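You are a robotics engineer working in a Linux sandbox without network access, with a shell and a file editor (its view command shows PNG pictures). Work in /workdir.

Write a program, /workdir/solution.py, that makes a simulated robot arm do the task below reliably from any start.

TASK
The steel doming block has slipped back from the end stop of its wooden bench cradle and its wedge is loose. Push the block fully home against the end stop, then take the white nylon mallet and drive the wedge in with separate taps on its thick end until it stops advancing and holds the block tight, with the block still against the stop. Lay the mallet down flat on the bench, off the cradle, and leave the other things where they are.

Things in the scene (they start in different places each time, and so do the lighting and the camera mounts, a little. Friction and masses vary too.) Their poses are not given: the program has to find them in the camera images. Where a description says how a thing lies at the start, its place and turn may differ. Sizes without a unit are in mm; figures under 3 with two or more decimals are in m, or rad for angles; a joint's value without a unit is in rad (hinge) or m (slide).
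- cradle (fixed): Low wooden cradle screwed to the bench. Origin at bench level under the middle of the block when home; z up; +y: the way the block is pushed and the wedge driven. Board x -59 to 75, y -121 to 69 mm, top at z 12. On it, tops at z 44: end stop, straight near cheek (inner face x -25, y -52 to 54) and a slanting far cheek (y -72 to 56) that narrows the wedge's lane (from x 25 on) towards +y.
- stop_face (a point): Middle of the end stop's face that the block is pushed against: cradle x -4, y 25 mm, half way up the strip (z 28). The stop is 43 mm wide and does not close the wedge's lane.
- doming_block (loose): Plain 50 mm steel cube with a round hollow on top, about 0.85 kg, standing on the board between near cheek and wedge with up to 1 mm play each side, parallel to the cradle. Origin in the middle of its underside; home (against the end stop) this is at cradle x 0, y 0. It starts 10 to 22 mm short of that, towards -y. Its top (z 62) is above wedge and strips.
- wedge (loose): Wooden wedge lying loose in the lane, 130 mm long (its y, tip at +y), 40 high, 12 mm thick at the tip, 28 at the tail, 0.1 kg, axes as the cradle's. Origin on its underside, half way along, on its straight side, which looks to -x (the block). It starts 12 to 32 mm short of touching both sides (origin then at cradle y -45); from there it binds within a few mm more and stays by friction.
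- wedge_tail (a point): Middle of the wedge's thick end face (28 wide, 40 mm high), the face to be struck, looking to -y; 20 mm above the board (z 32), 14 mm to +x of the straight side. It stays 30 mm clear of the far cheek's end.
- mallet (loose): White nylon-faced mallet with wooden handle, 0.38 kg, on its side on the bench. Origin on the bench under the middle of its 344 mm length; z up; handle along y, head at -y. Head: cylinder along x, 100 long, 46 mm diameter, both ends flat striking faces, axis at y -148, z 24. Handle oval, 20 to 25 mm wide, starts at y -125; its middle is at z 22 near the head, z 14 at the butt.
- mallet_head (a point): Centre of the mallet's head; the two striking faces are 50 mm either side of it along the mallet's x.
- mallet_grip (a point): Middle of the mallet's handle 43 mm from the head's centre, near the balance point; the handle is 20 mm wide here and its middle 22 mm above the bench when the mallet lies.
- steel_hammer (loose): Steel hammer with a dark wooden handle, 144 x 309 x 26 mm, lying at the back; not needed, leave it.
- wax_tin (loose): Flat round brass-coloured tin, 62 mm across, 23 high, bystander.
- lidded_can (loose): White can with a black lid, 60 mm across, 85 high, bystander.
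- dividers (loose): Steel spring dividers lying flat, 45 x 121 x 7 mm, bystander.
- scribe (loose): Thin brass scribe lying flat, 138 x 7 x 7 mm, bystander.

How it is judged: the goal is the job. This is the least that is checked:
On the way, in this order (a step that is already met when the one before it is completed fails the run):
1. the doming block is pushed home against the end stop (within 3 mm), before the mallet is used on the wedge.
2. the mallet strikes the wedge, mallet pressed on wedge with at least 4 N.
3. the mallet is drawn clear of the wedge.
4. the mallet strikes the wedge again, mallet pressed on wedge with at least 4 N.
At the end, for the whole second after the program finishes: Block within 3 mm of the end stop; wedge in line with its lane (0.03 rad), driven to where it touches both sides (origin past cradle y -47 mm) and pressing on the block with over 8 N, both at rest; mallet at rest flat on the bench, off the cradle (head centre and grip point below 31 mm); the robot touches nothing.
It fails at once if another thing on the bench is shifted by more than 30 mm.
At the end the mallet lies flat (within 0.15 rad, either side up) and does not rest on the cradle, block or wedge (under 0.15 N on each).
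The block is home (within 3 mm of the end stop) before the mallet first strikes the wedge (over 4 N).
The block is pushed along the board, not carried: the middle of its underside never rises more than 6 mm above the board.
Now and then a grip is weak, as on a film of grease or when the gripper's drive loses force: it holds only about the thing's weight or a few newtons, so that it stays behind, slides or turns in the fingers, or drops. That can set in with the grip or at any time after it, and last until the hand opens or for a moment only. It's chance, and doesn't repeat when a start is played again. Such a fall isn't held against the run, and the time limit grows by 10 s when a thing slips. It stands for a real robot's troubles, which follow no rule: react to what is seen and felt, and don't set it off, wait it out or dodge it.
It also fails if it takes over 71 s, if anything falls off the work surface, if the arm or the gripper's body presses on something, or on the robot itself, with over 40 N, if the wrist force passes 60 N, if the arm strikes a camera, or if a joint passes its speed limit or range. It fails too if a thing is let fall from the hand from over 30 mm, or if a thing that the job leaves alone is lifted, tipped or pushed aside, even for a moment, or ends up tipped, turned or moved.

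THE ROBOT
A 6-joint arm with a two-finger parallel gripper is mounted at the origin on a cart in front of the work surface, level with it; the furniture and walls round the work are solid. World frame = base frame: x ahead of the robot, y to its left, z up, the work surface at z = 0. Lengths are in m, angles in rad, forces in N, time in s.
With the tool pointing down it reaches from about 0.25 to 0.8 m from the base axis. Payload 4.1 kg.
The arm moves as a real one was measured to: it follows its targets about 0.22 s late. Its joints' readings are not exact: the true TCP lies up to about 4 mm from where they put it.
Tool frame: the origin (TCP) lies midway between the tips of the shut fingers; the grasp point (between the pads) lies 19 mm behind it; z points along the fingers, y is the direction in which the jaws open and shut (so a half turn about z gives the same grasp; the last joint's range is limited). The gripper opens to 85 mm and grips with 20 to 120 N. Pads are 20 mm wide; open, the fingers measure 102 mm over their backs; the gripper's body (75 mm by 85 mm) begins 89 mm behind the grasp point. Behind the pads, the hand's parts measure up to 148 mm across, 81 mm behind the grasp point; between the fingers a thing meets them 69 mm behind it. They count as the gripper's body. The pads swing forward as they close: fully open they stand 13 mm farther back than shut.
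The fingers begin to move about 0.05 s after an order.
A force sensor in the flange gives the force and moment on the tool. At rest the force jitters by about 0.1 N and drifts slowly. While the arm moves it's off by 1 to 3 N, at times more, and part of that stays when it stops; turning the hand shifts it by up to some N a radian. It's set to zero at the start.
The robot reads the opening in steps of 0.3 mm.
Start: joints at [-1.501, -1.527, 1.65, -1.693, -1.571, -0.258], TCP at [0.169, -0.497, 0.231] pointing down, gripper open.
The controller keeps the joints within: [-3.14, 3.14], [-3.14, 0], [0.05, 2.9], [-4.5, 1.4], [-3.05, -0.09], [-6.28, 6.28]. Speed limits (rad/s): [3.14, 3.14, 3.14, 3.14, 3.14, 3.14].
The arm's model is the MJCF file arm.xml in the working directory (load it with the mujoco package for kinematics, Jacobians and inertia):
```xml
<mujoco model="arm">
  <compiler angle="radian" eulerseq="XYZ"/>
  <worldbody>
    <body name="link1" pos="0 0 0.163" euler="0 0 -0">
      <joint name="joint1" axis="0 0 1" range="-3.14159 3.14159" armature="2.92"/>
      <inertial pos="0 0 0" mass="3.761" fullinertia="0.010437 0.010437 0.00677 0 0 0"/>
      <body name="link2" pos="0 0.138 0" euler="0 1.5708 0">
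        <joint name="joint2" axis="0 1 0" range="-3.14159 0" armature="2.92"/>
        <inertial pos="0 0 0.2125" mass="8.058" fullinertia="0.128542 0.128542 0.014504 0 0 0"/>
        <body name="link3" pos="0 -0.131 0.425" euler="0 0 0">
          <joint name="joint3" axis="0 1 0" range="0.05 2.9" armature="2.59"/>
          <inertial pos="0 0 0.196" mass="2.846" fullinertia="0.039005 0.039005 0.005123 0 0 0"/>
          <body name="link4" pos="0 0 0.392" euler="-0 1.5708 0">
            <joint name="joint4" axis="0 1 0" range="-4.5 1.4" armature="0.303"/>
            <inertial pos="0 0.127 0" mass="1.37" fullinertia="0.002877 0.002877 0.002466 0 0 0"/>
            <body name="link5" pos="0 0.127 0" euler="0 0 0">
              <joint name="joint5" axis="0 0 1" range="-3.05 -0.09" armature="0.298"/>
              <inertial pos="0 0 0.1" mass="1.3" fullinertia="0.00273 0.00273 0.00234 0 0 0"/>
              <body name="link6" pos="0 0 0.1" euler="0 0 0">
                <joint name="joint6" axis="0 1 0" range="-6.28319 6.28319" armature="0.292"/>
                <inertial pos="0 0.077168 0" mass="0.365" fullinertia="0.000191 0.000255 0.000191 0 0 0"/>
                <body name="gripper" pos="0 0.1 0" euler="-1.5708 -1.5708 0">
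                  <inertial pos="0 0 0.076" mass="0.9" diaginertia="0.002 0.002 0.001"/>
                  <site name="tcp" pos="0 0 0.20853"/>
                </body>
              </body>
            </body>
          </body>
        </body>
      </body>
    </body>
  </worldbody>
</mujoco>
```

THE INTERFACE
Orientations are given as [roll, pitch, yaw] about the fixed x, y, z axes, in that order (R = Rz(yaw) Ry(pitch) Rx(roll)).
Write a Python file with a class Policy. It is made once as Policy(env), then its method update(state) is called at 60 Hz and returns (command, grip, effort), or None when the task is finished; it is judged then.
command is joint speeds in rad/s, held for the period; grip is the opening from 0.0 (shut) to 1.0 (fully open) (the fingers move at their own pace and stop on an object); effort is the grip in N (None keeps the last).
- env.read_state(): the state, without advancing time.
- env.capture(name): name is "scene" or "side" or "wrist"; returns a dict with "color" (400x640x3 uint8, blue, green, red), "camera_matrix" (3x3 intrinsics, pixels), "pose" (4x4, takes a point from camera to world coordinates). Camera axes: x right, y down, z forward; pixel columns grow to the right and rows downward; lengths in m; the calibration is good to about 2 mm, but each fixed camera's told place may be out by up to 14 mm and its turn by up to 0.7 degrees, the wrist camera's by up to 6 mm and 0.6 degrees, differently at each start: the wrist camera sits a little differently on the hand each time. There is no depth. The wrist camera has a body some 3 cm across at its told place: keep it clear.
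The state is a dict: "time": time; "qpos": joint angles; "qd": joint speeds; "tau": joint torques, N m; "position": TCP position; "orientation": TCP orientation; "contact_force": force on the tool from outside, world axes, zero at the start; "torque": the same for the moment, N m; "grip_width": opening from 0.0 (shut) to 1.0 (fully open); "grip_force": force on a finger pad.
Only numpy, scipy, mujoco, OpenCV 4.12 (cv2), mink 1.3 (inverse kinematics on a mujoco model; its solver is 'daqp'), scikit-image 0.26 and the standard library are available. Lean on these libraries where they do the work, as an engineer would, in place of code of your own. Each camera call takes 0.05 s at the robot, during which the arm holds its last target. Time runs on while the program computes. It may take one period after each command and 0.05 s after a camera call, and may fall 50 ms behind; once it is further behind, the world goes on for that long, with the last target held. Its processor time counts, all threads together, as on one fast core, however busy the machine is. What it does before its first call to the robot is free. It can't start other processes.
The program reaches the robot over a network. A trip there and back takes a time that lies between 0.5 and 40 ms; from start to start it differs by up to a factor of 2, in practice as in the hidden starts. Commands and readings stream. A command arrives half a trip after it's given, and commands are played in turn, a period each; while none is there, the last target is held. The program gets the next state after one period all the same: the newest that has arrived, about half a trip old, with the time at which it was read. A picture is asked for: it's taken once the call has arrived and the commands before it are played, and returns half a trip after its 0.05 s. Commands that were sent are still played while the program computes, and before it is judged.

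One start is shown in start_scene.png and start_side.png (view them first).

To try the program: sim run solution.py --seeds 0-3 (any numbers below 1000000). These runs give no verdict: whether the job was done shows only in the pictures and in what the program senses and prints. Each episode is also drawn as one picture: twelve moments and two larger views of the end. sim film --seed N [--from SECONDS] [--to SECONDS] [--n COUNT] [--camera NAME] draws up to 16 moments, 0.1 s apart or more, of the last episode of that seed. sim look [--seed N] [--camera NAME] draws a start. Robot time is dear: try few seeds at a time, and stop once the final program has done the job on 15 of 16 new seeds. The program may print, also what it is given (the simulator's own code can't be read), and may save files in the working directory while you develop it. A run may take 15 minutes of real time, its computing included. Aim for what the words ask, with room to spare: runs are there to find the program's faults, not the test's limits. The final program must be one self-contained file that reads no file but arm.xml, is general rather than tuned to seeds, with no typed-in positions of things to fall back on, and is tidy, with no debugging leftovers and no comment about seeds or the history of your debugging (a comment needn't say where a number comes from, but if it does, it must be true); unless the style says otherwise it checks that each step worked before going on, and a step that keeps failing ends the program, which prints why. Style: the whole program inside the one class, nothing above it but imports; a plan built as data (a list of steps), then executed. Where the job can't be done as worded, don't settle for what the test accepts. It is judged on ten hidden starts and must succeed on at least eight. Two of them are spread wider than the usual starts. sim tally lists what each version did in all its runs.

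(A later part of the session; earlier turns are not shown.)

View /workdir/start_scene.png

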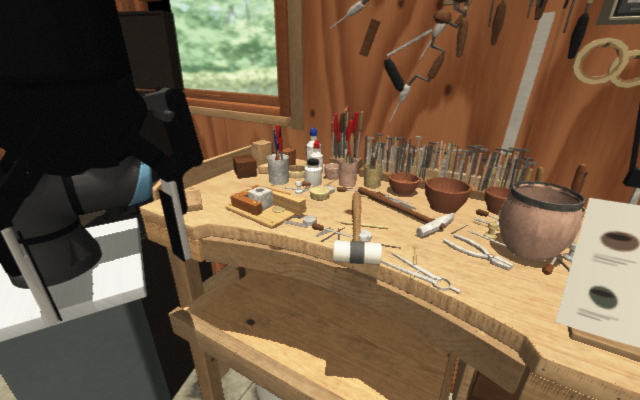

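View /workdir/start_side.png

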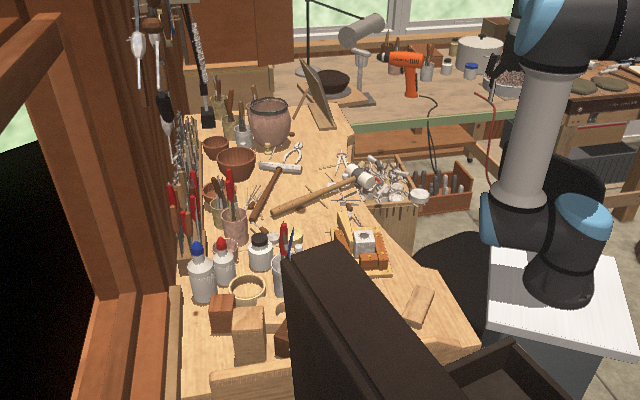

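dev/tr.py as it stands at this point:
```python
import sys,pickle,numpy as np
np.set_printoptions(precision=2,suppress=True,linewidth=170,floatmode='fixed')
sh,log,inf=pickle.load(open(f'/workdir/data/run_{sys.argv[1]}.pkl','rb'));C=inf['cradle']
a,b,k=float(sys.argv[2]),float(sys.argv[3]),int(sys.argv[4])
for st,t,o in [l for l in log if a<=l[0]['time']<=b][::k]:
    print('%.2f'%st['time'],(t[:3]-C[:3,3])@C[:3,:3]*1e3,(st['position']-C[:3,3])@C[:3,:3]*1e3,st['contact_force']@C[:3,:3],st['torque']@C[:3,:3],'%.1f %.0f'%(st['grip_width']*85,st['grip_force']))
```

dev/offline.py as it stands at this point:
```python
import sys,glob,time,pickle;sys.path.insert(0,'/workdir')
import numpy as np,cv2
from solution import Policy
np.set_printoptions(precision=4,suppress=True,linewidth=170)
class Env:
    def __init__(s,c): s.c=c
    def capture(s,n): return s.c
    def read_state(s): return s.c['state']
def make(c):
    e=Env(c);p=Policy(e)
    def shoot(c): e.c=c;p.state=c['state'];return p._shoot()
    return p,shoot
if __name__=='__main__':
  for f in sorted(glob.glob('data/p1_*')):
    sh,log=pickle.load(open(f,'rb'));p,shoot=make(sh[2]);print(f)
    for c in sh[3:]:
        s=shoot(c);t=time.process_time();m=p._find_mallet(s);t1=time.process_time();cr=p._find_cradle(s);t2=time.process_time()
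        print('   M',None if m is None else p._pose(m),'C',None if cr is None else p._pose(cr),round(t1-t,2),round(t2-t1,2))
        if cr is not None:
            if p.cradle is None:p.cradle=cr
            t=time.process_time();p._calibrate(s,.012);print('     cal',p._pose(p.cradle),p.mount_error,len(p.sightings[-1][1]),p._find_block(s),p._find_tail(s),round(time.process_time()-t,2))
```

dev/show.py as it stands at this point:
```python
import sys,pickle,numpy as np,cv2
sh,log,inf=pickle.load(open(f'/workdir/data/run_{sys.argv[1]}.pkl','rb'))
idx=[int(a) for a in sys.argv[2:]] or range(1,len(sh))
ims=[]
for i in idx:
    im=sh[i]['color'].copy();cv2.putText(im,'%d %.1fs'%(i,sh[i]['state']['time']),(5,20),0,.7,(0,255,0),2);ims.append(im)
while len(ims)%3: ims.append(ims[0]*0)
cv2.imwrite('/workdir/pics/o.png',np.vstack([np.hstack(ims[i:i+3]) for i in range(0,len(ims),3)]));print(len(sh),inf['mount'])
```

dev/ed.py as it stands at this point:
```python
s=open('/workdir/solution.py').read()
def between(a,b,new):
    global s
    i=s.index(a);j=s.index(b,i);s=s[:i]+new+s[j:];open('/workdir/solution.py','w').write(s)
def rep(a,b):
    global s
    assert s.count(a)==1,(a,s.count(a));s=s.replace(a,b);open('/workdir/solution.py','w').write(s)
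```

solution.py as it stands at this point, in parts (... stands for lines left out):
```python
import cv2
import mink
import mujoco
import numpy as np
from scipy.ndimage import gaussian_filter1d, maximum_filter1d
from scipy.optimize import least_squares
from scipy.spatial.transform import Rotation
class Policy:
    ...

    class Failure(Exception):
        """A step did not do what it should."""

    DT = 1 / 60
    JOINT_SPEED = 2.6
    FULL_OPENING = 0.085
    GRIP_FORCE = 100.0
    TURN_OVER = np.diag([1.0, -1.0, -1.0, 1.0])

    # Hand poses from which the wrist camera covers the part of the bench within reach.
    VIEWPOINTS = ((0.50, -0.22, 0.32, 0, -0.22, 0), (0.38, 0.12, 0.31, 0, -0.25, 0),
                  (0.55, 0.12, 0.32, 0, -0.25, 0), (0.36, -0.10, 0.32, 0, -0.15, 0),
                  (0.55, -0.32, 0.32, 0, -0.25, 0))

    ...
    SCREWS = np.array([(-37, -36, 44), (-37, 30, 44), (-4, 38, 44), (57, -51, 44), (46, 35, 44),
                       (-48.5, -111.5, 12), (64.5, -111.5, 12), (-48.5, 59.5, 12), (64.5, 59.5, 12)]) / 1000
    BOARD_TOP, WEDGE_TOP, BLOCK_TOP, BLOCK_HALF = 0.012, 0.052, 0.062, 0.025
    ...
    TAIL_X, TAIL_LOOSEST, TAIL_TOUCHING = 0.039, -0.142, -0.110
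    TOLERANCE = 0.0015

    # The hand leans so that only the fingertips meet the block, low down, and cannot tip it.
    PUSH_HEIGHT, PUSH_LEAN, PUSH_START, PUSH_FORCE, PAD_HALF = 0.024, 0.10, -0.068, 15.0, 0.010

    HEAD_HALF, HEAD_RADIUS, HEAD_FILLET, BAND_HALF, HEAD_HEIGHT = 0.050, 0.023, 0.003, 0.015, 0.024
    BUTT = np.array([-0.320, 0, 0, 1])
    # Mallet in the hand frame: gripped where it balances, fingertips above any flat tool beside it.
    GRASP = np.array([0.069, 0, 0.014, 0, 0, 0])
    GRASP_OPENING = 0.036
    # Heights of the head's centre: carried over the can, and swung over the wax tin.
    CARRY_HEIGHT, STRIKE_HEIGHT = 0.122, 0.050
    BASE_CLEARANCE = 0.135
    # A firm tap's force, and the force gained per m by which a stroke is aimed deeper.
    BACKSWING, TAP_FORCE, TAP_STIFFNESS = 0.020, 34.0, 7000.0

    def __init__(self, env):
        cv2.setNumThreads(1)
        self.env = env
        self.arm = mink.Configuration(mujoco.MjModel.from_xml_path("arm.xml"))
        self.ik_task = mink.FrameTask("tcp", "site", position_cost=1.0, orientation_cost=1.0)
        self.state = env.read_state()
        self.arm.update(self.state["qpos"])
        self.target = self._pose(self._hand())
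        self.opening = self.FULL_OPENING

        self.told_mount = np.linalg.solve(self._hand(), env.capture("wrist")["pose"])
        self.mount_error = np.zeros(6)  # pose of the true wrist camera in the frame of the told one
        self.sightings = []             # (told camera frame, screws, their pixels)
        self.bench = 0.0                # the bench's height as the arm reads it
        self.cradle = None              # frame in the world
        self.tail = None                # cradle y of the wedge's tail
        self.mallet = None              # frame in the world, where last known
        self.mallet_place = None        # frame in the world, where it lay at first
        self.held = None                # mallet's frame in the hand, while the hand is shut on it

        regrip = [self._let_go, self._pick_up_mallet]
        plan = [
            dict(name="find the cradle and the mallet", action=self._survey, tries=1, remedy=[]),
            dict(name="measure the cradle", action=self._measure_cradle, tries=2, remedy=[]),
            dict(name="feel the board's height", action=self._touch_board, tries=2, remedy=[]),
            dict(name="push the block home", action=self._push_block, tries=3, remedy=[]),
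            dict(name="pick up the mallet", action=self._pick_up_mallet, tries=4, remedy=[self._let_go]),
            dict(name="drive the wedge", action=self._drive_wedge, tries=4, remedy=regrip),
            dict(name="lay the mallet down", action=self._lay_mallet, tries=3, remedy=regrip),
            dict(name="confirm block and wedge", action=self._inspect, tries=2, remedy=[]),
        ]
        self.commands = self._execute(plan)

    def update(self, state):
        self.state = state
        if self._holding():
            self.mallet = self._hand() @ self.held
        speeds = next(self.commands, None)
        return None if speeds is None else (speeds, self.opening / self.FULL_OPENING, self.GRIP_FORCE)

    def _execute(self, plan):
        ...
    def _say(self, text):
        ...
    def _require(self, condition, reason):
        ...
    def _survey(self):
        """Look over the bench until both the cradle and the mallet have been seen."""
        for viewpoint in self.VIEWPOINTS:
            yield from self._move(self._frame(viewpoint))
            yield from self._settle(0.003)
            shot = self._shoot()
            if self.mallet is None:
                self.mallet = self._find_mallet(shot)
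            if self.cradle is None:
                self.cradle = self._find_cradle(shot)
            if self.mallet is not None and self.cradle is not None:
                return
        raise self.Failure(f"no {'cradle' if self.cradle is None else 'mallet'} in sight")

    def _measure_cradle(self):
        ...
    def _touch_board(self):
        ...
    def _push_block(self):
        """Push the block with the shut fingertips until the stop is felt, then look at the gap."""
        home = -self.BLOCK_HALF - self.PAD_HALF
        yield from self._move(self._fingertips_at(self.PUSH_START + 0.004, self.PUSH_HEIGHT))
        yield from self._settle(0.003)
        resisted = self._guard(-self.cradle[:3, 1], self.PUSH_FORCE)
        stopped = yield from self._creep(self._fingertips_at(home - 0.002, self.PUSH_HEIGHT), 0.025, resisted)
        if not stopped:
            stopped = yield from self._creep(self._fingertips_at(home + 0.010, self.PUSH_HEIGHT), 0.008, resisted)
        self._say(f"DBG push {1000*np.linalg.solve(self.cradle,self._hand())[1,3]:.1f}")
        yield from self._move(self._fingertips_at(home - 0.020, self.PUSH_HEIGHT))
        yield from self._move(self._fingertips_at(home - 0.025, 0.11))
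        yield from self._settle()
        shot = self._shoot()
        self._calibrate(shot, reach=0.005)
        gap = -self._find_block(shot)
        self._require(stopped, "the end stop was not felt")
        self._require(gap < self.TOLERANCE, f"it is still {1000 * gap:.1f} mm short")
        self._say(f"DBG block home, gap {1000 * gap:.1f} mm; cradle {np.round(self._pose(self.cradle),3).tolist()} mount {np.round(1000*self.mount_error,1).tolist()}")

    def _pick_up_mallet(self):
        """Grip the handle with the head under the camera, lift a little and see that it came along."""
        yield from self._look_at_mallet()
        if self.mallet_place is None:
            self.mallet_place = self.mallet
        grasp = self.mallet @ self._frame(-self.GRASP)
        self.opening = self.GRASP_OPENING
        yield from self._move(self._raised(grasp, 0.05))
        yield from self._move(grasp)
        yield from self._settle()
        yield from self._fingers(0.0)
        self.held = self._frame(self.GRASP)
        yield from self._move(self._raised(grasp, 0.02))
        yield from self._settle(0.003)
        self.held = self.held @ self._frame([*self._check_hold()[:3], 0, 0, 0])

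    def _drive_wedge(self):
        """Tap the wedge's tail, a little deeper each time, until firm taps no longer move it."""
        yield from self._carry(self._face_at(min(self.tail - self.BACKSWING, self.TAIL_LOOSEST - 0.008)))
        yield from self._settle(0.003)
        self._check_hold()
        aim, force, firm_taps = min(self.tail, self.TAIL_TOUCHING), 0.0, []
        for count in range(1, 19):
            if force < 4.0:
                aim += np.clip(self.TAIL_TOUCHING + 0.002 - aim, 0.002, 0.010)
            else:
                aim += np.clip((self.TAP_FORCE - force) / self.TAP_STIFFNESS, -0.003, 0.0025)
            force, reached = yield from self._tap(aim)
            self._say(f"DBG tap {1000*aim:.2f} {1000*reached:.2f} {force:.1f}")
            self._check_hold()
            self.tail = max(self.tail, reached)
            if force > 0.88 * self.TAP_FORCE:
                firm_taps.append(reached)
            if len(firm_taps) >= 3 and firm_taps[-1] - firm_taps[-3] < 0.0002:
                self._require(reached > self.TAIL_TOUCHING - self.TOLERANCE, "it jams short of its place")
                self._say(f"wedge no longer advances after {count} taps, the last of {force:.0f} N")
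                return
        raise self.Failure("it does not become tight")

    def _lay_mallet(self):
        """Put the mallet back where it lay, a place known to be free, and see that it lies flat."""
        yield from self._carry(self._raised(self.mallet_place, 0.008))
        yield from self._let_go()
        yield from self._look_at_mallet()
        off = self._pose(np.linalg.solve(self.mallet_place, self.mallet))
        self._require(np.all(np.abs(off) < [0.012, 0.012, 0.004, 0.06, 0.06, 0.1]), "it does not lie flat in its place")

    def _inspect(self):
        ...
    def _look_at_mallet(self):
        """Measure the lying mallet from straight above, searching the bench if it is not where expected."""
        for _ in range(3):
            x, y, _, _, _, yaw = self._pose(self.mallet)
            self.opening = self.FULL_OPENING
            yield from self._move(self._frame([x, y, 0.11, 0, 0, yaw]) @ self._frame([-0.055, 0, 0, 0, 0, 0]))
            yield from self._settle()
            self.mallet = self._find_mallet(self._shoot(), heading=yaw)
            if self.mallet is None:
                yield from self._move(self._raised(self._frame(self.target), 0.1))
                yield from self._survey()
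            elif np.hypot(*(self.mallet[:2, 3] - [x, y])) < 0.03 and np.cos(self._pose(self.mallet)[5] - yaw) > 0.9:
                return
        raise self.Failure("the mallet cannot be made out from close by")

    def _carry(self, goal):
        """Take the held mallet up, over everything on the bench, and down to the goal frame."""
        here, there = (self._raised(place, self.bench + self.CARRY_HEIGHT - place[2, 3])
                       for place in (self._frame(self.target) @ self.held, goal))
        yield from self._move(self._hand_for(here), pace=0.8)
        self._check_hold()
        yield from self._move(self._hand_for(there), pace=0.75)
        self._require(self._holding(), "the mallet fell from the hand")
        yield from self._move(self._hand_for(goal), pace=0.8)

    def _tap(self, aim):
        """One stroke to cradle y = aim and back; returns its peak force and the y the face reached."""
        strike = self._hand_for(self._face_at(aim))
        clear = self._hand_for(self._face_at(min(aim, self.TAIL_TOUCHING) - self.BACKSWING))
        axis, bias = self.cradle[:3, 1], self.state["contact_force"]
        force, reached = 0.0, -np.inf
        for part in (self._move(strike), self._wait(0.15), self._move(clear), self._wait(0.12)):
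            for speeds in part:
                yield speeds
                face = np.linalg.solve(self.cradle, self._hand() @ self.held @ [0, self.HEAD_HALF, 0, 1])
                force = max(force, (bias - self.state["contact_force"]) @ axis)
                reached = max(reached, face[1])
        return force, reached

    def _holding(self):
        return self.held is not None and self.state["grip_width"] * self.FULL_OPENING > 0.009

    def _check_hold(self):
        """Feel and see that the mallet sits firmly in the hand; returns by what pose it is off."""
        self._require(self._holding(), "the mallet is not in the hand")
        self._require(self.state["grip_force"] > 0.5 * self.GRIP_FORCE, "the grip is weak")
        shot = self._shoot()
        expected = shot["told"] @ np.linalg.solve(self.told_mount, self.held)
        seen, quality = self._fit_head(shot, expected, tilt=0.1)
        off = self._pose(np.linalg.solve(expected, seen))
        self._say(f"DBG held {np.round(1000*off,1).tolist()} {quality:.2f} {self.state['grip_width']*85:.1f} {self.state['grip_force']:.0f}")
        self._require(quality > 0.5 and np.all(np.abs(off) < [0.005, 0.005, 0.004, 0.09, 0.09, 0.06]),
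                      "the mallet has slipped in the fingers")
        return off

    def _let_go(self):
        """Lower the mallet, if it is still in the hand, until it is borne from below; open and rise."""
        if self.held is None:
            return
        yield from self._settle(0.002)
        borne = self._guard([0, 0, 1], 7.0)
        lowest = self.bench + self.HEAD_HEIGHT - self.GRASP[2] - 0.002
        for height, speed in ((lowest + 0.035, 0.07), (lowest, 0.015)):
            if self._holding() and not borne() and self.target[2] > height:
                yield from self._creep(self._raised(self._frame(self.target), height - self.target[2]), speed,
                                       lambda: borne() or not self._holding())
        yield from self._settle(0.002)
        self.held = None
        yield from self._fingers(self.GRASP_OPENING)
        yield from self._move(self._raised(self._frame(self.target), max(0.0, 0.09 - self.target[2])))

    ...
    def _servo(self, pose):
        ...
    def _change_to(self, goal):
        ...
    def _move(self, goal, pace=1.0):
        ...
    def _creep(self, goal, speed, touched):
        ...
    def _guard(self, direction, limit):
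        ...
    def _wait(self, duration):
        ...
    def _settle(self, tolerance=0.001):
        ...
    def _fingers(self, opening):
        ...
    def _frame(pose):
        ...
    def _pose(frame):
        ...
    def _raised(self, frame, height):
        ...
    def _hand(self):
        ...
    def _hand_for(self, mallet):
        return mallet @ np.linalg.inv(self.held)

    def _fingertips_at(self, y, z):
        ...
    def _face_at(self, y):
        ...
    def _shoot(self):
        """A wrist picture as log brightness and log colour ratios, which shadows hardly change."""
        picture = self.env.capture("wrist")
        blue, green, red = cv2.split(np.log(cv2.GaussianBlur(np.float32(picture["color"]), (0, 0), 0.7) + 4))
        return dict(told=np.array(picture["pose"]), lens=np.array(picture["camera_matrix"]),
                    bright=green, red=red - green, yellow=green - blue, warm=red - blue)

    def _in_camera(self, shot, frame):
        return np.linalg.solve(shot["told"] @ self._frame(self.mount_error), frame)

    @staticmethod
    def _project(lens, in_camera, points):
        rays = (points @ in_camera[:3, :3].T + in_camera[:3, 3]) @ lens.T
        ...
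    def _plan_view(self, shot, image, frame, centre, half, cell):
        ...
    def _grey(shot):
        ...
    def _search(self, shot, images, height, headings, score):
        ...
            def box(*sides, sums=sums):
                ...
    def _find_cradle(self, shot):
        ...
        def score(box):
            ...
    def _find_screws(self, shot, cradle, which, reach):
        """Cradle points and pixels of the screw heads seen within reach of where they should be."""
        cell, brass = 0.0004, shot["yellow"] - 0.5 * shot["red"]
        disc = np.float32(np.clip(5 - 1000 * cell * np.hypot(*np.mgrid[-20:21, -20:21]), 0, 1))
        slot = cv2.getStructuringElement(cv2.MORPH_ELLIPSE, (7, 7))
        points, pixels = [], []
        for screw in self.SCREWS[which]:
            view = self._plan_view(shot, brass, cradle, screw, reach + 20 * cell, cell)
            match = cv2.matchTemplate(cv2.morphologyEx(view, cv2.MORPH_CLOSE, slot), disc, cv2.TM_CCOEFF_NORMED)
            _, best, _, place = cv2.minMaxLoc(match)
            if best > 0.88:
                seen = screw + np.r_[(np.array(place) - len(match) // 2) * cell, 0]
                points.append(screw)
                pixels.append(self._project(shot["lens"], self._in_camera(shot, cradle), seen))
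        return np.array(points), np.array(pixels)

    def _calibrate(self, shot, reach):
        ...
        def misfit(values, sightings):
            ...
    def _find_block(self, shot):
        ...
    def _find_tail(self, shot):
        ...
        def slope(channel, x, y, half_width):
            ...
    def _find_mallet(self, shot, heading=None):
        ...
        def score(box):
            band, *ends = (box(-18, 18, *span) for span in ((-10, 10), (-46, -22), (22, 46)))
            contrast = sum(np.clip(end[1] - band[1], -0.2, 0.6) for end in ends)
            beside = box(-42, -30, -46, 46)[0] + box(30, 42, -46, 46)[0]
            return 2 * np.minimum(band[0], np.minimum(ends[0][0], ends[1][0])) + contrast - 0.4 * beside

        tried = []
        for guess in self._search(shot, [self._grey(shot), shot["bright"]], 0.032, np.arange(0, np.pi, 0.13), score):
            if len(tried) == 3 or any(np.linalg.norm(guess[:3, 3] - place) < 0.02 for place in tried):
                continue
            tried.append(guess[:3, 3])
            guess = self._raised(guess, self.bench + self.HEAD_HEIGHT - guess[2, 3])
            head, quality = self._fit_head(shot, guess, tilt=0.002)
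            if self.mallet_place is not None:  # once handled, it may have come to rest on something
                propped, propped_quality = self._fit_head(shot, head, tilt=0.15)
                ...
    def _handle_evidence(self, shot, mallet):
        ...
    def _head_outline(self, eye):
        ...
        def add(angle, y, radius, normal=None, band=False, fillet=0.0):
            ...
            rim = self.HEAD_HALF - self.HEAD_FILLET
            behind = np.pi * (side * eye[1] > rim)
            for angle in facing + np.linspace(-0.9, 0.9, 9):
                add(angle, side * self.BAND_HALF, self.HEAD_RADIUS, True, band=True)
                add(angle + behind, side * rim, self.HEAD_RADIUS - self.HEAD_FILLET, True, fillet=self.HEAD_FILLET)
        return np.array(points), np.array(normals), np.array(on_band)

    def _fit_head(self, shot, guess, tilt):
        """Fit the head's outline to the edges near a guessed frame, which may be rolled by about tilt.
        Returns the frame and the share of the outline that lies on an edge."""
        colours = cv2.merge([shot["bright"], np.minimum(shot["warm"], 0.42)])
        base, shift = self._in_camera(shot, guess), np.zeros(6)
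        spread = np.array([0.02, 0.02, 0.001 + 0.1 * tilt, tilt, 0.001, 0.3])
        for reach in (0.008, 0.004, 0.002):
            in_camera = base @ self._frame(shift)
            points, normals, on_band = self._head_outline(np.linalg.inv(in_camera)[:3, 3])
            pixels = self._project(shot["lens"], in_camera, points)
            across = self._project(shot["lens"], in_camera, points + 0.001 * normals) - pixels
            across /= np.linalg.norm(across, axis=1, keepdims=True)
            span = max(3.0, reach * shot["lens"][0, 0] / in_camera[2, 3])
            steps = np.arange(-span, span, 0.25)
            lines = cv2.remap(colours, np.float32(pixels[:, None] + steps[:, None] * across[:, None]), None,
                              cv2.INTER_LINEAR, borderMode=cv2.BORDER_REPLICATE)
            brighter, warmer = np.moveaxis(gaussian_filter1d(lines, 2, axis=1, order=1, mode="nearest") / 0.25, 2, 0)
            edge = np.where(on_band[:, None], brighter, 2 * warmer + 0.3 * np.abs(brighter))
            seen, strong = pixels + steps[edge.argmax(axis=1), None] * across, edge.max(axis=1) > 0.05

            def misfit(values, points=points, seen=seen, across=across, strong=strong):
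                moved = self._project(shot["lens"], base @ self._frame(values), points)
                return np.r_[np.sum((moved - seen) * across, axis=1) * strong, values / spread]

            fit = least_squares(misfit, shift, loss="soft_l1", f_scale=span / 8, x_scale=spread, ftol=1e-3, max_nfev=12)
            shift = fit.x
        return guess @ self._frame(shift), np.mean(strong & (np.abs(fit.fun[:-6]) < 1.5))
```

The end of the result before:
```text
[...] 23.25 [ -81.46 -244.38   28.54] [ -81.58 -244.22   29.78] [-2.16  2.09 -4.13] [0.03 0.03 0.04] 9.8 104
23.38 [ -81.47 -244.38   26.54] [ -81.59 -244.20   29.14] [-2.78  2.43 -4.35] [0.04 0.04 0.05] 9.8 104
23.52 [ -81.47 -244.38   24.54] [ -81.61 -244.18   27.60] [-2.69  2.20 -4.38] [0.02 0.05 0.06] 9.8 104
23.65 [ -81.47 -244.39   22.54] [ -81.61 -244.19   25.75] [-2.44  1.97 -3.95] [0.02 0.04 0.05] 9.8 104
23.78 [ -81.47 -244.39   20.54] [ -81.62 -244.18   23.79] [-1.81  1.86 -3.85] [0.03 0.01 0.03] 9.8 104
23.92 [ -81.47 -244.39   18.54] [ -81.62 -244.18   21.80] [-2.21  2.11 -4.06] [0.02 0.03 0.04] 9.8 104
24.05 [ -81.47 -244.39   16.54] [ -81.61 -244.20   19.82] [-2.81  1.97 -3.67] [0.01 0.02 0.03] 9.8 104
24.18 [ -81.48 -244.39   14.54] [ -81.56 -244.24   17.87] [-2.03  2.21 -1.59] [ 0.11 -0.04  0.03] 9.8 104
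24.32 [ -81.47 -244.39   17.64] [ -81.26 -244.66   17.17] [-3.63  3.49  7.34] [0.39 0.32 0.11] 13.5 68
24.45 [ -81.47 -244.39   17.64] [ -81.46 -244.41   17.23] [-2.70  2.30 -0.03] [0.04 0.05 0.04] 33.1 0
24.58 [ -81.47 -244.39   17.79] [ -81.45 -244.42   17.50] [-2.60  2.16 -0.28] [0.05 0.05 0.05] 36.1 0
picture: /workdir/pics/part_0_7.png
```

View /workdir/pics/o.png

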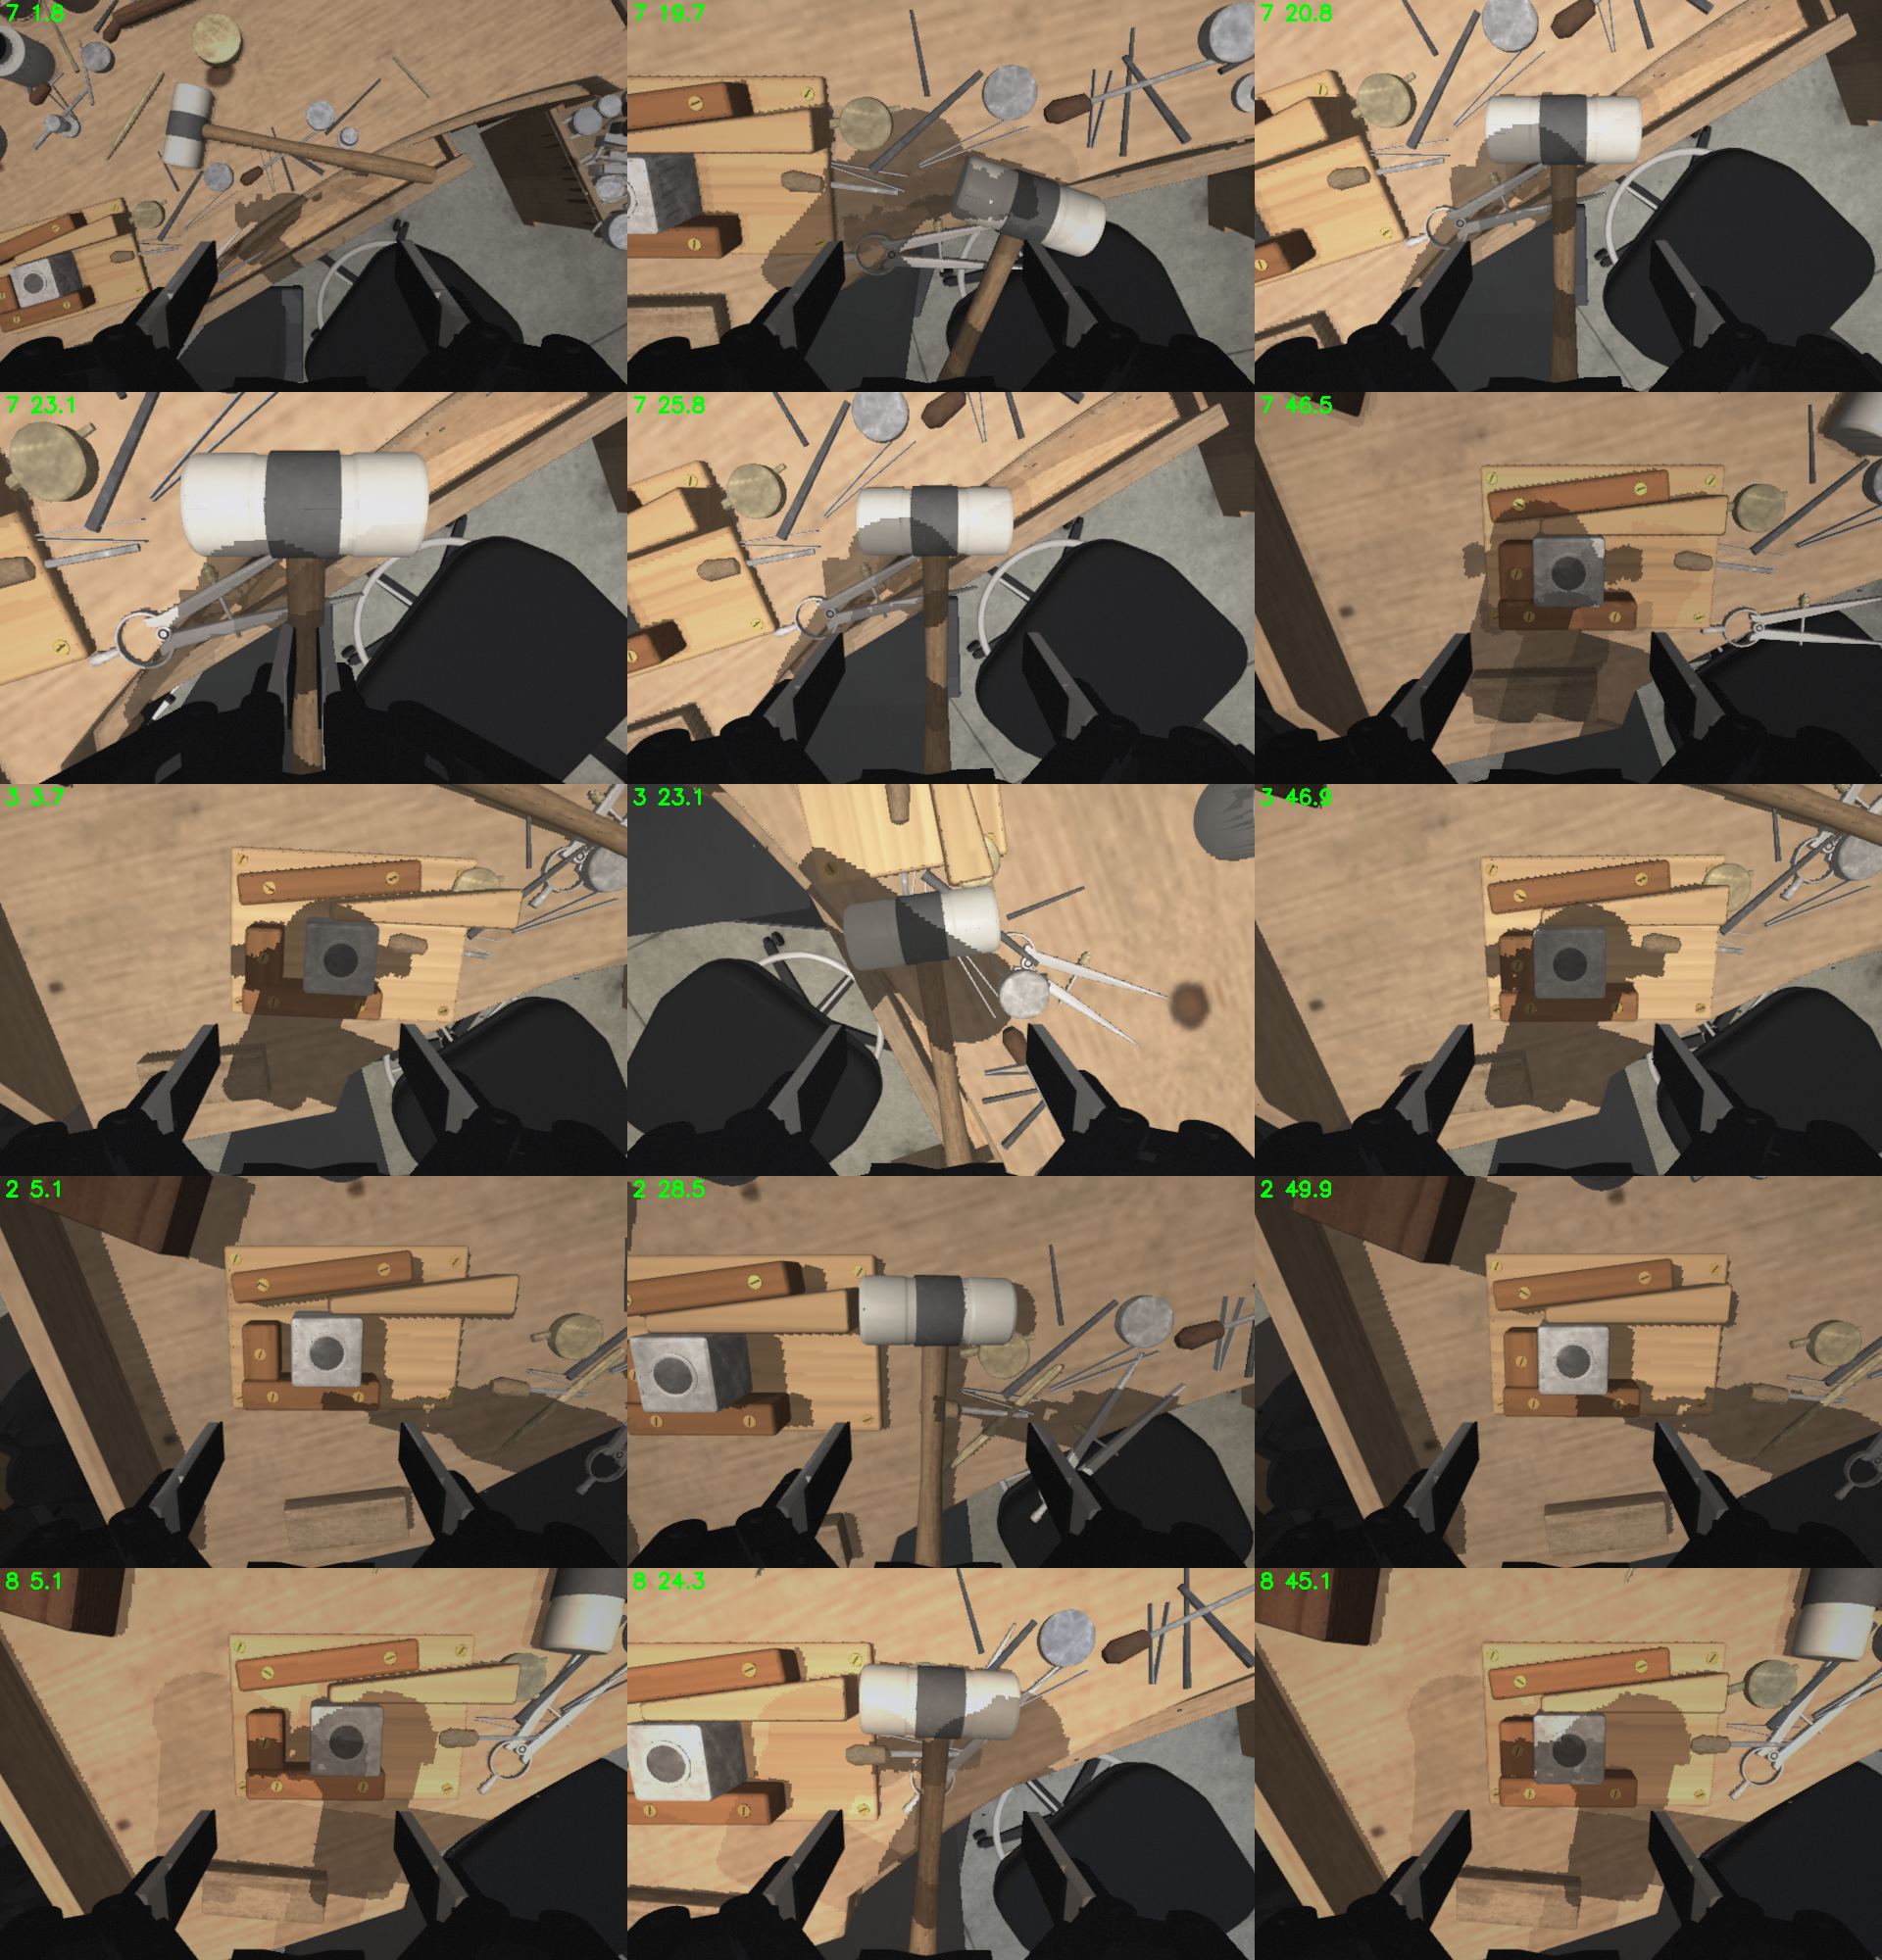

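```bash
cd /workdir; python dev/tr.py 7 7.1 7.75 3; cat > dev/stress.py <<'E'
from offline import *
rng=np.random.default_rng(1);bad=0;n=0
for sd in sys.argv[1:]:
    sh,log,inf=pickle.load(open(f'data/run_{sd}.pkl','rb'));C=inf['cradle'];M=inf['place']
    loc=[(c['state']['position']-C[:3,3])@C[:3,:3] for c in sh]
    A=[i for i,l in enumerate(loc) if abs(l[2]-.14)<.01 and abs(l[1])<.05];held=[i for i,c in enumerate(sh) if c['state']['grip_force']>20]
    ref=None
    for gain,cast,post in [(1,0,1),(.55,0,1),(1.3,0,1),(1,.07,1),(1,-.07,1),(1.25,.06,.7),(.6,-.05,1)]:
        p,shoot=make(sh[0]);p._say=lambda t:None;p.bench=C[2,3]
        top=max(np.percentile(c['color'],99.99) for c in sh[1:8])
        def S(i):
            im=np.minimum(sh[i]['color']*gain*np.array([1-cast,1,1+cast]),max(top,200) if gain>1 else 255)*post
            return shoot(dict(sh[i],color=np.uint8(np.clip(im+rng.normal(0,1.5,im.shape),0,255))))
        err=[];m=None
        for i in range(1,A[0]):
            s=S(i)
            if p.cradle is None:p.cradle=p._find_cradle(s)
            if m is None:m=p._find_mallet(s)
        if p.cradle is None or np.linalg.norm(p.cradle-C)>.12: err.append('cradle');p.cradle=C
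        if m is None or np.linalg.norm(m-M)>.05: err.append('mallet' if m is None else 'MALLET')
        try:
            s=S(A[0]);p._calibrate(s,.014);v=[p._find_tail(s),p._find_block(s)]
            p._calibrate(S(A[0]+1),.014);s=S(A[0]+2);p._calibrate(s,.005);v.append(p._find_block(s))
            m=p._find_mallet(S(A[0]+3),p._pose(M)[5])
            if m is None or np.linalg.norm(m[:3,3]-M[:3,3])>.0015: err.append('close')
            q=[]
            for i in held[:1]+held[-3:]:
                s=S(i);q.append(p._fit_head(s,s['told']@np.linalg.solve(p.told_mount,p._frame(p.GRASP)),.1)[1])
            if min(q)<.6: err.append('held%.2f'%min(q))
            s=S(A[-1]);p._calibrate(s,.014);v+=[p._find_tail(s),p._find_block(s)];v=np.array(v)*1e3
            if ref is None: ref=v;print(sd,v)
            if np.abs(v-ref).max()>1.3: err.append(v)
        except p.Failure as e: err.append(str(e))
        n+=1
        if err: bad+=1;print('   ',sd,gain,cast,err)
print(bad,n)
E
OMP_NUM_THREADS=1 python dev/stress.py 1 2 3 4 5 6 7 8 11 14
```

```text
7.10 [ -0.14 -67.89  14.14] [ -0.14 -67.89  16.00] [-5.30 -1.51  0.91] [-0.20  0.11  0.09] 0.0 0
7.15 [ -0.14 -67.89  13.74] [ -0.14 -67.89  15.60] [-5.63 -1.59  1.03] [-0.20  0.11  0.08] 0.0 0
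7.20 [ -0.14 -67.89  13.34] [ -0.13 -67.90  15.21] [-5.42 -1.28  1.04] [-0.19  0.10  0.08] 0.0 0
7.25 [ -0.14 -67.89  12.94] [ -0.14 -67.90  14.80] [-5.40 -1.38  1.03] [-0.18  0.10  0.07] 0.0 0
7.30 [ -0.14 -67.89  12.54] [ -0.13 -67.90  14.41] [-5.10 -1.26  1.15] [-0.19  0.11  0.07] 0.0 0
7.35 [ -0.14 -67.89  12.14] [ -0.13 -67.90  14.00] [-4.91 -1.10  0.77] [-0.19  0.08  0.07] 0.0 0
7.40 [ -0.14 -67.89  11.74] [ -0.14 -67.89  13.60] [-5.28 -0.96  0.92] [-0.18  0.10  0.06] 0.0 0
7.45 [ -0.14 -67.89  11.34] [ -0.12 -67.90  13.22] [-5.80 -0.89  4.64] [-0.00  0.29  0.09] -0.0 2
7.50 [ -0.14 -67.89  13.54] [  0.00 -67.94  13.00] [-9.53  0.76 14.39] [0.71 1.40 0.17] -0.0 7
7.55 [ -0.14 -67.89  15.50] [  0.07 -67.95  12.93] [-11.62   1.24  18.60] [1.02 2.03 0.23] -0.0 9
7.60 [ -0.14 -67.89  18.36] [ -0.00 -67.92  13.06] [-9.34  0.76 11.39] [0.56 1.39 0.17] -0.0 5
7.65 [ -0.14 -67.89  21.04] [ -0.12 -67.89  13.44] [-4.88 -1.06  0.21] [-0.19  0.12  0.08] -0.0 0
7.70 [ -0.14 -67.89  22.50] [ -0.19 -67.87  14.42] [-5.23 -0.81  0.59] [-0.19  0.11  0.07] 0.0 0
7.75 [ -0.14 -67.72  22.67] [ -0.19 -67.86  15.97] [-5.20 -0.84 -0.44] [-0.18  0.09  0.08] 0.0 0
1 [-128.75  -13.      0.   -109.75    0.  ]
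    1 1 0.07 ['mallet', 'close']
2 [-142.25  -10.25    0.   -110.25   -0.25]
    2 1 0.07 ['close']
    2 1.25 0.06 ['close']
3 [-139.    -16.5     0.25 -109.75   -0.25]
    3 0.55 0 ["too few of the cradle's screws are in sight"]
4 [-136.5   -11.25    0.   -111.25    0.  ]
    4 0.55 0 ['held0.58']
    4 1 0.07 ['held0.42']
    4 0.6 -0.05 ['held0.38']
5 [-138.75  -21.5     0.   -111.      0.  ]
    5 1 0.07 ['close']
    5 1.25 0.06 ['close']
6 [-144.    -19.25    0.   -110.75    0.  ]
    6 1 0.07 ['cradle']
    6 1 -0.07 ['mallet']
    6 1.25 0.06 ['cradle']
7 [-124.75  -17.25    0.   -110.25   -0.25]
    7 1 0.07 ['cradle', 'close']
8 [-138.75  -20.     -0.25 -110.5    -0.25]
    8 1 0.07 ['close']
    8 1.25 0.06 ['close']
11 [-123.25  -10.75    0.   -109.75   -0.25]
14 [-127.25  -15.75    0.   -109.5    -0.25]
15 70
```

```bash
cd /workdir; cat > dev/st2.py <<'E'
from offline import *
for sd in (0,1,2,3,4,5,6,7,8,11,14):
    sh,log,inf=pickle.load(open(f'data/run_{sd}.pkl','rb'));C=inf['cradle'];M=inf['place'];p,shoot=make(sh[0]);p.mount_error=inf['mount']
    s0=shoot(sh[0]);s=shoot(sh[1]);ok=s['bright']>3.6;w=ok&(s['warm']>.25);d=w&(s['bright']<np.percentile(s['bright'][w],25))
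    pv=lambda ch,F,c,h: np.median(p._plan_view(s,s[ch],F,c,h,.001))
    print(sd,'floor %.2f'%np.median(s0['warm'][s0['bright']>4.5]),'wood %.2f dark wood %.2f'%(np.median(s['warm'][w]),np.median(s['warm'][d])),'white %.2f band %.2f'%(pv('warm',M,(0,.03,.02),.008),pv('warm',M,(0,0,.02),.008)),end=' ')
    loc=[(c['state']['position']-C[:3,3])@C[:3,:3] for c in sh];s=shoot(sh[[i for i,l in enumerate(loc) if abs(l[2]-.14)<.01][0]])
    print('strip red %.2f warm %.2f board red %.2f warm %.2f'%(pv('red',C,(.052,-.01,.044),.006),pv('warm',C,(.052,-.01,.044),.006),pv('red',C,(-.02,-.09,.012),.01),pv('warm',C,(-.02,-.09,.012),.01)),sh[1]['color'].reshape(-1,3).max(0))
E
python dev/st2.py; grep -h "DBG held" data/out_*.txt | awk '{print $(NF-2)}' | sort | uniq -c;  grep "DBG held" data/out_4.txt | tail -4; python dev/show.py 4 -5 -4 -3
```

View /workdir/pics/o.png

```text
0 floor 0.13 wood 0.38 dark wood 0.36 white 0.08 band 0.01 strip red 0.35 warm 0.70 board red 0.21 warm 0.44 [203 207 212]
1 floor 0.21 wood 0.46 dark wood 0.42 white 0.17 band 0.12 strip red 0.39 warm 0.74 board red 0.24 warm 0.58 [195 206 216]
2 floor 0.16 wood 0.41 dark wood 0.38 white 0.09 band 0.04 strip red 0.35 warm 0.75 board red 0.22 warm 0.54 [223 220 219]
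3 floor 0.15 wood 0.41 dark wood 0.39 white 0.10 band 0.03 strip red 0.34 warm 0.72 board red 0.18 warm 0.48 [228 228 231]
4 floor 0.06 wood 0.38 dark wood 0.38 white -0.04 band 0.06 strip red 0.35 warm 0.71 board red 0.08 warm 0.29 [189 184 183]
5 floor 0.03 wood 0.40 dark wood 0.40 white -0.04 band 0.07 strip red 0.38 warm 0.79 board red 0.09 warm 0.42 [218 212 207]
6 floor 0.09 wood 0.38 dark wood 0.38 white -0.01 band 0.01 strip red 0.33 warm 0.71 board red 0.08 warm 0.37 [171 169 169]
7 floor 0.09 wood 0.41 dark wood 0.38 white 0.02 band 0.03 strip red 0.37 warm 0.75 board red 0.24 warm 0.55 [186 184 185]
8 floor 0.03 wood 0.44 dark wood 0.44 white -0.01 band 0.11 strip red 0.41 warm 0.82 board red 0.27 warm 0.58 [207 195 191]
11 floor 0.15 wood 0.41 dark wood 0.37 white 0.08 band 0.04 strip red 0.37 warm 0.74 board red 0.25 warm 0.55 [220 227 231]
14 floor 0.17 wood 0.42 dark wood 0.38 white 0.14 band 0.11 strip red 0.29 warm 0.56 board red 0.20 warm 0.47 [200 203 211]
      1 0.57
      1 0.72
      1 0.78
      2 0.82
      1 0.83
      2 0.85
     13 0.87
     10 0.88
     14 0.90
     19 0.92
     11 0.93
      9 0.95
     11 0.97
     31 0.98
     30 1.00
     32.0 s  DBG held [0.2, -0.1, -2.7, 5.8, 0.0, 2.0] 1.00 12.8 101
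     33.1 s  DBG held [0.1, -0.1, -2.7, 6.7, 0.0, 1.8] 1.00 12.8 101
     34.1 s  DBG held [0.2, -0.1, -2.6, 6.2, 0.0, 2.1] 1.00 12.8 101
     34.9 s  DBG held [0.1, -0.2, -2.6, 0.6, 0.0, 0.4] 0.93 12.8 101
24 [-0.00030536  0.00077042 -0.00503971 -0.00121587  0.00039004 -0.00021875]
```

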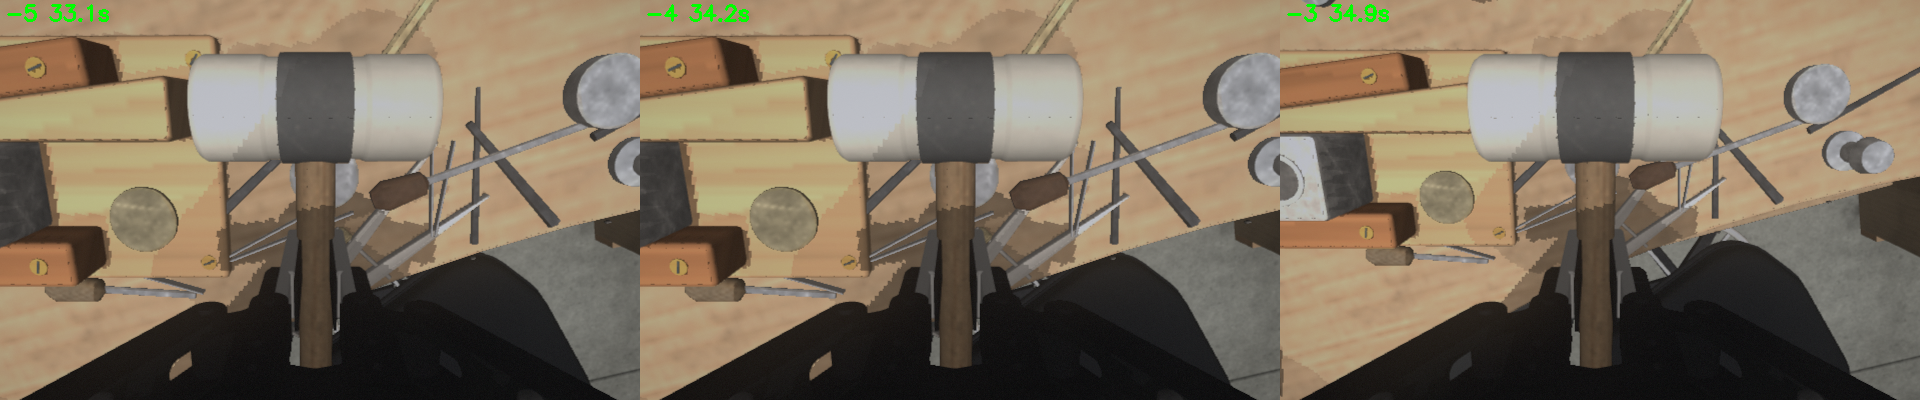

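```bash
cd /workdir; PYTHONPATH=dev python - <<'E'
import ed,re
from ed import *
rep("    GRIP_FORCE = 100.0\n","")
rep("    GRASP = np.array([0.069, 0, 0.014, 0, 0, 0])\n    GRASP_OPENING = 0.036\n","""    GRASP = np.array([0.070, 0, 0.015, 0, 0, 0])
    GRASP_OPENING = 0.036
    # A hard grip splays the fingers, which can squeeze the handle out, so it is kept for the taps.
    CARRY_GRIP, TAP_GRIP = 50.0, 100.0
""")
rep("        self.opening = self.FULL_OPENING\n\n","        self.opening, self.effort = self.FULL_OPENING, self.CARRY_GRIP\n\n")
rep("self.opening / self.FULL_OPENING, self.GRIP_FORCE","self.opening / self.FULL_OPENING, self.effort")
between("        grasp = self.mallet @","    def _drive_wedge",'''        grasp = self.mallet @ self._frame(-self.GRASP)
        by_cradle = np.linalg.norm(grasp[:2, 3] - self.cradle[:2, 3]) < 0.15
        self.opening, self.effort = self.GRASP_OPENING, self.CARRY_GRIP
        yield from self._move(self._raised(grasp, 0.06))
        if not by_cradle:
            yield from self._move(self._raised(grasp, 0.02))
        yield from self._settle(0.004)
        if (yield from self._creep(grasp, 0.02, self._guard([0, 0, 1], 5.0))):
            yield from self._move(self._raised(grasp, 0.08))
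            raise self.Failure("something is in the fingers' way")
        yield from self._settle()
        yield from self._fingers(0.0)
        self.held = True
        yield from self._move_mallet(self._raised(self.mallet, 0.02))
        yield from self._settle(0.004)
        self._check_hold()

''')
rep('''        yield from self._settle(0.003)
        self._check_hold()
        aim,''','''        self.effort = self.TAP_GRIP
        yield from self._settle(0.002)
        self._check_hold()
        aim,''')
rep('''        yield from self._carry(self._raised(self.mallet_place, 0.008))''','''        self.effort = self.CARRY_GRIP
        yield from self._carry(self._raised(self.mallet_place, 0.008))''')
between("    def _carry","    def _tap",'''    def _carry(self, goal):
        """Take the held mallet up, over everything on the bench, and down to the goal frame."""
        here, there = (self._raised(place, self.bench + self.CARRY_HEIGHT - place[2, 3])
                       for place in (self._mallet_in(self._frame(self.target)), goal))
        yield from self._move_mallet(here)
        self._check_hold()
        yield from self._move_mallet(there)
        yield from self._move_mallet(goal)

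    def _move_mallet(self, goal):
        """Move the held mallet gently; halt if it leaves the hand, so as not to come down on it."""
        for speeds in self._move(self._hand_for(goal), pace=0.75):
            yield speeds
            if not self._holding():
                yield from self._move(self._raised(self._hand(), 0.01))
                raise self.Failure("the mallet has left the hand")

''')
rep("self._hand() @ self.held @ [0,","self._mallet_in(self._hand()) @ [0,")
rep("self.mallet = self._hand() @ self.held","self.mallet = self._mallet_in(self._hand())")
rep("        self.held = None                # mallet's frame in the hand, while the hand is shut on it","        self.held = False               # whether the hand has been shut on the mallet")
between("    def _holding","    def _let_go",'''    def _holding(self):
        return self.held and self.state["grip_width"] * self.FULL_OPENING > 0.009

    def _check_hold(self):
        """Feel and see that the mallet sits firmly in the hand where it was gripped."""
        self._require(self._holding(), "the mallet has left the hand")
        self._require(self.state["grip_force"] > 0.4 * self.effort, "the grip is weak")
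        shot = self._shoot()
        expected = self._mallet_in(shot["told"] @ np.linalg.inv(self.told_mount))
        seen, quality = self._fit_head(shot, expected, tilt=0.1, reach=0.003)
        off = self._pose(np.linalg.solve(expected, seen))
        self._say(f"DBG held {np.round(1000*off,1).tolist()} {quality:.2f} {self.state['grip_width']*85:.1f} {self.state['grip_force']:.0f}")
        self._require(quality > 0.5 and np.all(np.abs(off) < [0.005, 0.005, 0.005, 0.09, 0.09, 0.06]),
                      "the mallet has slipped in the fingers")

''')
rep("        if self.held is None:\n","        if not self.held:\n")
rep("        self.held = None\n","        self.held = False\n")
rep("(lowest, 0.015)","(lowest, 0.012)")
rep("        return mallet @ np.linalg.inv(self.held)\n","""        return mallet @ self._frame(-self.GRASP)

    def _mallet_in(self, hand):
        return hand @ self._frame(self.GRASP)
""")
rep("grasp = self.mallet @ self._frame(-self.GRASP)","grasp = self._hand_for(self.mallet)")
rep("def _fit_head(self, shot, guess, tilt):","def _fit_head(self, shot, guess, tilt, reach):")
rep('''"""Fit the head's outline to the edges near a guessed frame, which may be rolled by about tilt.
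        Returns''','''"""Fit the head's outline to the edges within reach of a guessed frame, which may be rolled
        by about tilt. Returns''')
rep("for reach in (0.008, 0.004, 0.002):","for window in np.geomspace(reach, 0.002, 3):")
rep('span = max(3.0, reach *','span = max(3.0, window *')
rep("            head, quality = self._fit_head(shot, guess, tilt=0.002)\n","""            head, quality = max((self._fit_head(shot, guess, tilt=0.002, reach=reach) for reach in (0.008, 0.004)),
                                key=lambda fit: fit[1])
""")
rep("tilt=0.15)","tilt=0.15, reach=0.005)")
between('''        """A wrist picture as''','''    def _in_camera''','''        """A wrist picture as log brightness and log colour ratios, which shadows hardly change.
        The light's tint is taken out by the colour of the wood in view."""
        picture = self.env.capture("wrist")
        blue, green, red = cv2.split(np.log(cv2.GaussianBlur(np.float32(picture["color"]), (0, 0), 0.7) + 4))
        warm = red - blue
        wood = warm[::4, ::4][warm[::4, ::4] > 0.27]
        tint = float(np.median(wood)) - 0.41 if wood.size else 0.0
        return dict(told=np.array(picture["pose"]), lens=np.array(picture["camera_matrix"]), bright=green,
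                    red=red - green - tint / 2, yellow=green - blue - tint / 2, warm=warm - tint)

''')
rep("if best > 0.88:","if best > 0.85:")
E
sed -i "s/p._frame(p.GRASP)),.1)/p._frame(p.GRASP)),.1,.003)/" dev/stress.py; OMP_NUM_THREADS=1 python dev/stress.py 1 2 3 4 5 6 7 8 11 14
cat > dev/screws.py <<'E'
from offline import *
from scipy.optimize import least_squares
V=[]
for sd in (1,2,3,4,5,6,7,8,11,14):
    sh,log,inf=pickle.load(open(f'data/run_{sd}.pkl','rb'));C=inf['cradle'];p,shoot=make(sh[0]);p.mount_error=inf['mount']
    for c in sh[1:6]:
        if .08<c['state']['position'][2]<.2:
            s=shoot(c);P,U=p._find_screws(s,C,range(9),.003)
            if len(P)>5:V.append((p._in_camera(s,C),[np.argmin(np.linalg.norm(p.SCREWS-q,axis=1)) for q in P],U,s['lens']))
def res(x):
    S=p.SCREWS+np.c_[x[:18].reshape(9,2),np.zeros(9)]
    return np.concatenate([x[:18]/.002]+[np.r_[(p._project(K,T@p._frame(d),S[i])-U).ravel()/.3,d/.004] for (T,i,U,K),d in zip(V,x[18:].reshape(-1,6))])
r=least_squares(res,np.zeros(18+6*len(V)),loss='soft_l1',x_scale=1e-3,max_nfev=30)
print(len(V),(1e3*(p.SCREWS[:,:2]+r.x[:18].reshape(9,2))).round(1).tolist(),np.median(abs(r.fun)),np.bincount(sum((v[1] for v in V),[])))
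E
python dev/screws.py
```

```text
1 [-128.75  -13.      0.   -109.75    0.  ]
2 [-142.    -10.25    0.   -110.25   -0.25]
3 [-138.75  -16.5     0.25 -109.75   -0.25]
4 [-136.5   -11.25    0.   -111.25    0.  ]
    4 1.25 0.06 ['close']
5 [-138.75  -21.5     0.   -111.      0.  ]
    5 1.25 0.06 ['close']
6 [-144.    -19.      0.25 -110.75    0.  ]
    6 1.25 0.06 ['cradle']
7 [-124.75  -17.25    0.   -110.25   -0.25]
8 [-138.75  -20.     -0.25 -110.5     0.  ]
    8 1.25 0.06 ['close']
11 [-123.25  -10.75    0.   -109.75   -0.25]
14 [-127.25  -15.75    0.   -109.5    -0.25]
4 70
29 [[-37.2, -35.8], [-37.2, 29.5], [-4.1, 38.0], [57.1, -50.7], [46.1, 34.7], [-48.1, -111.8], [63.7, -111.5], [-48.1, 60.7], [65.0, 59.4]] 0.2657218134158167 [29 29 29 29 29 29 21  4 29]
```

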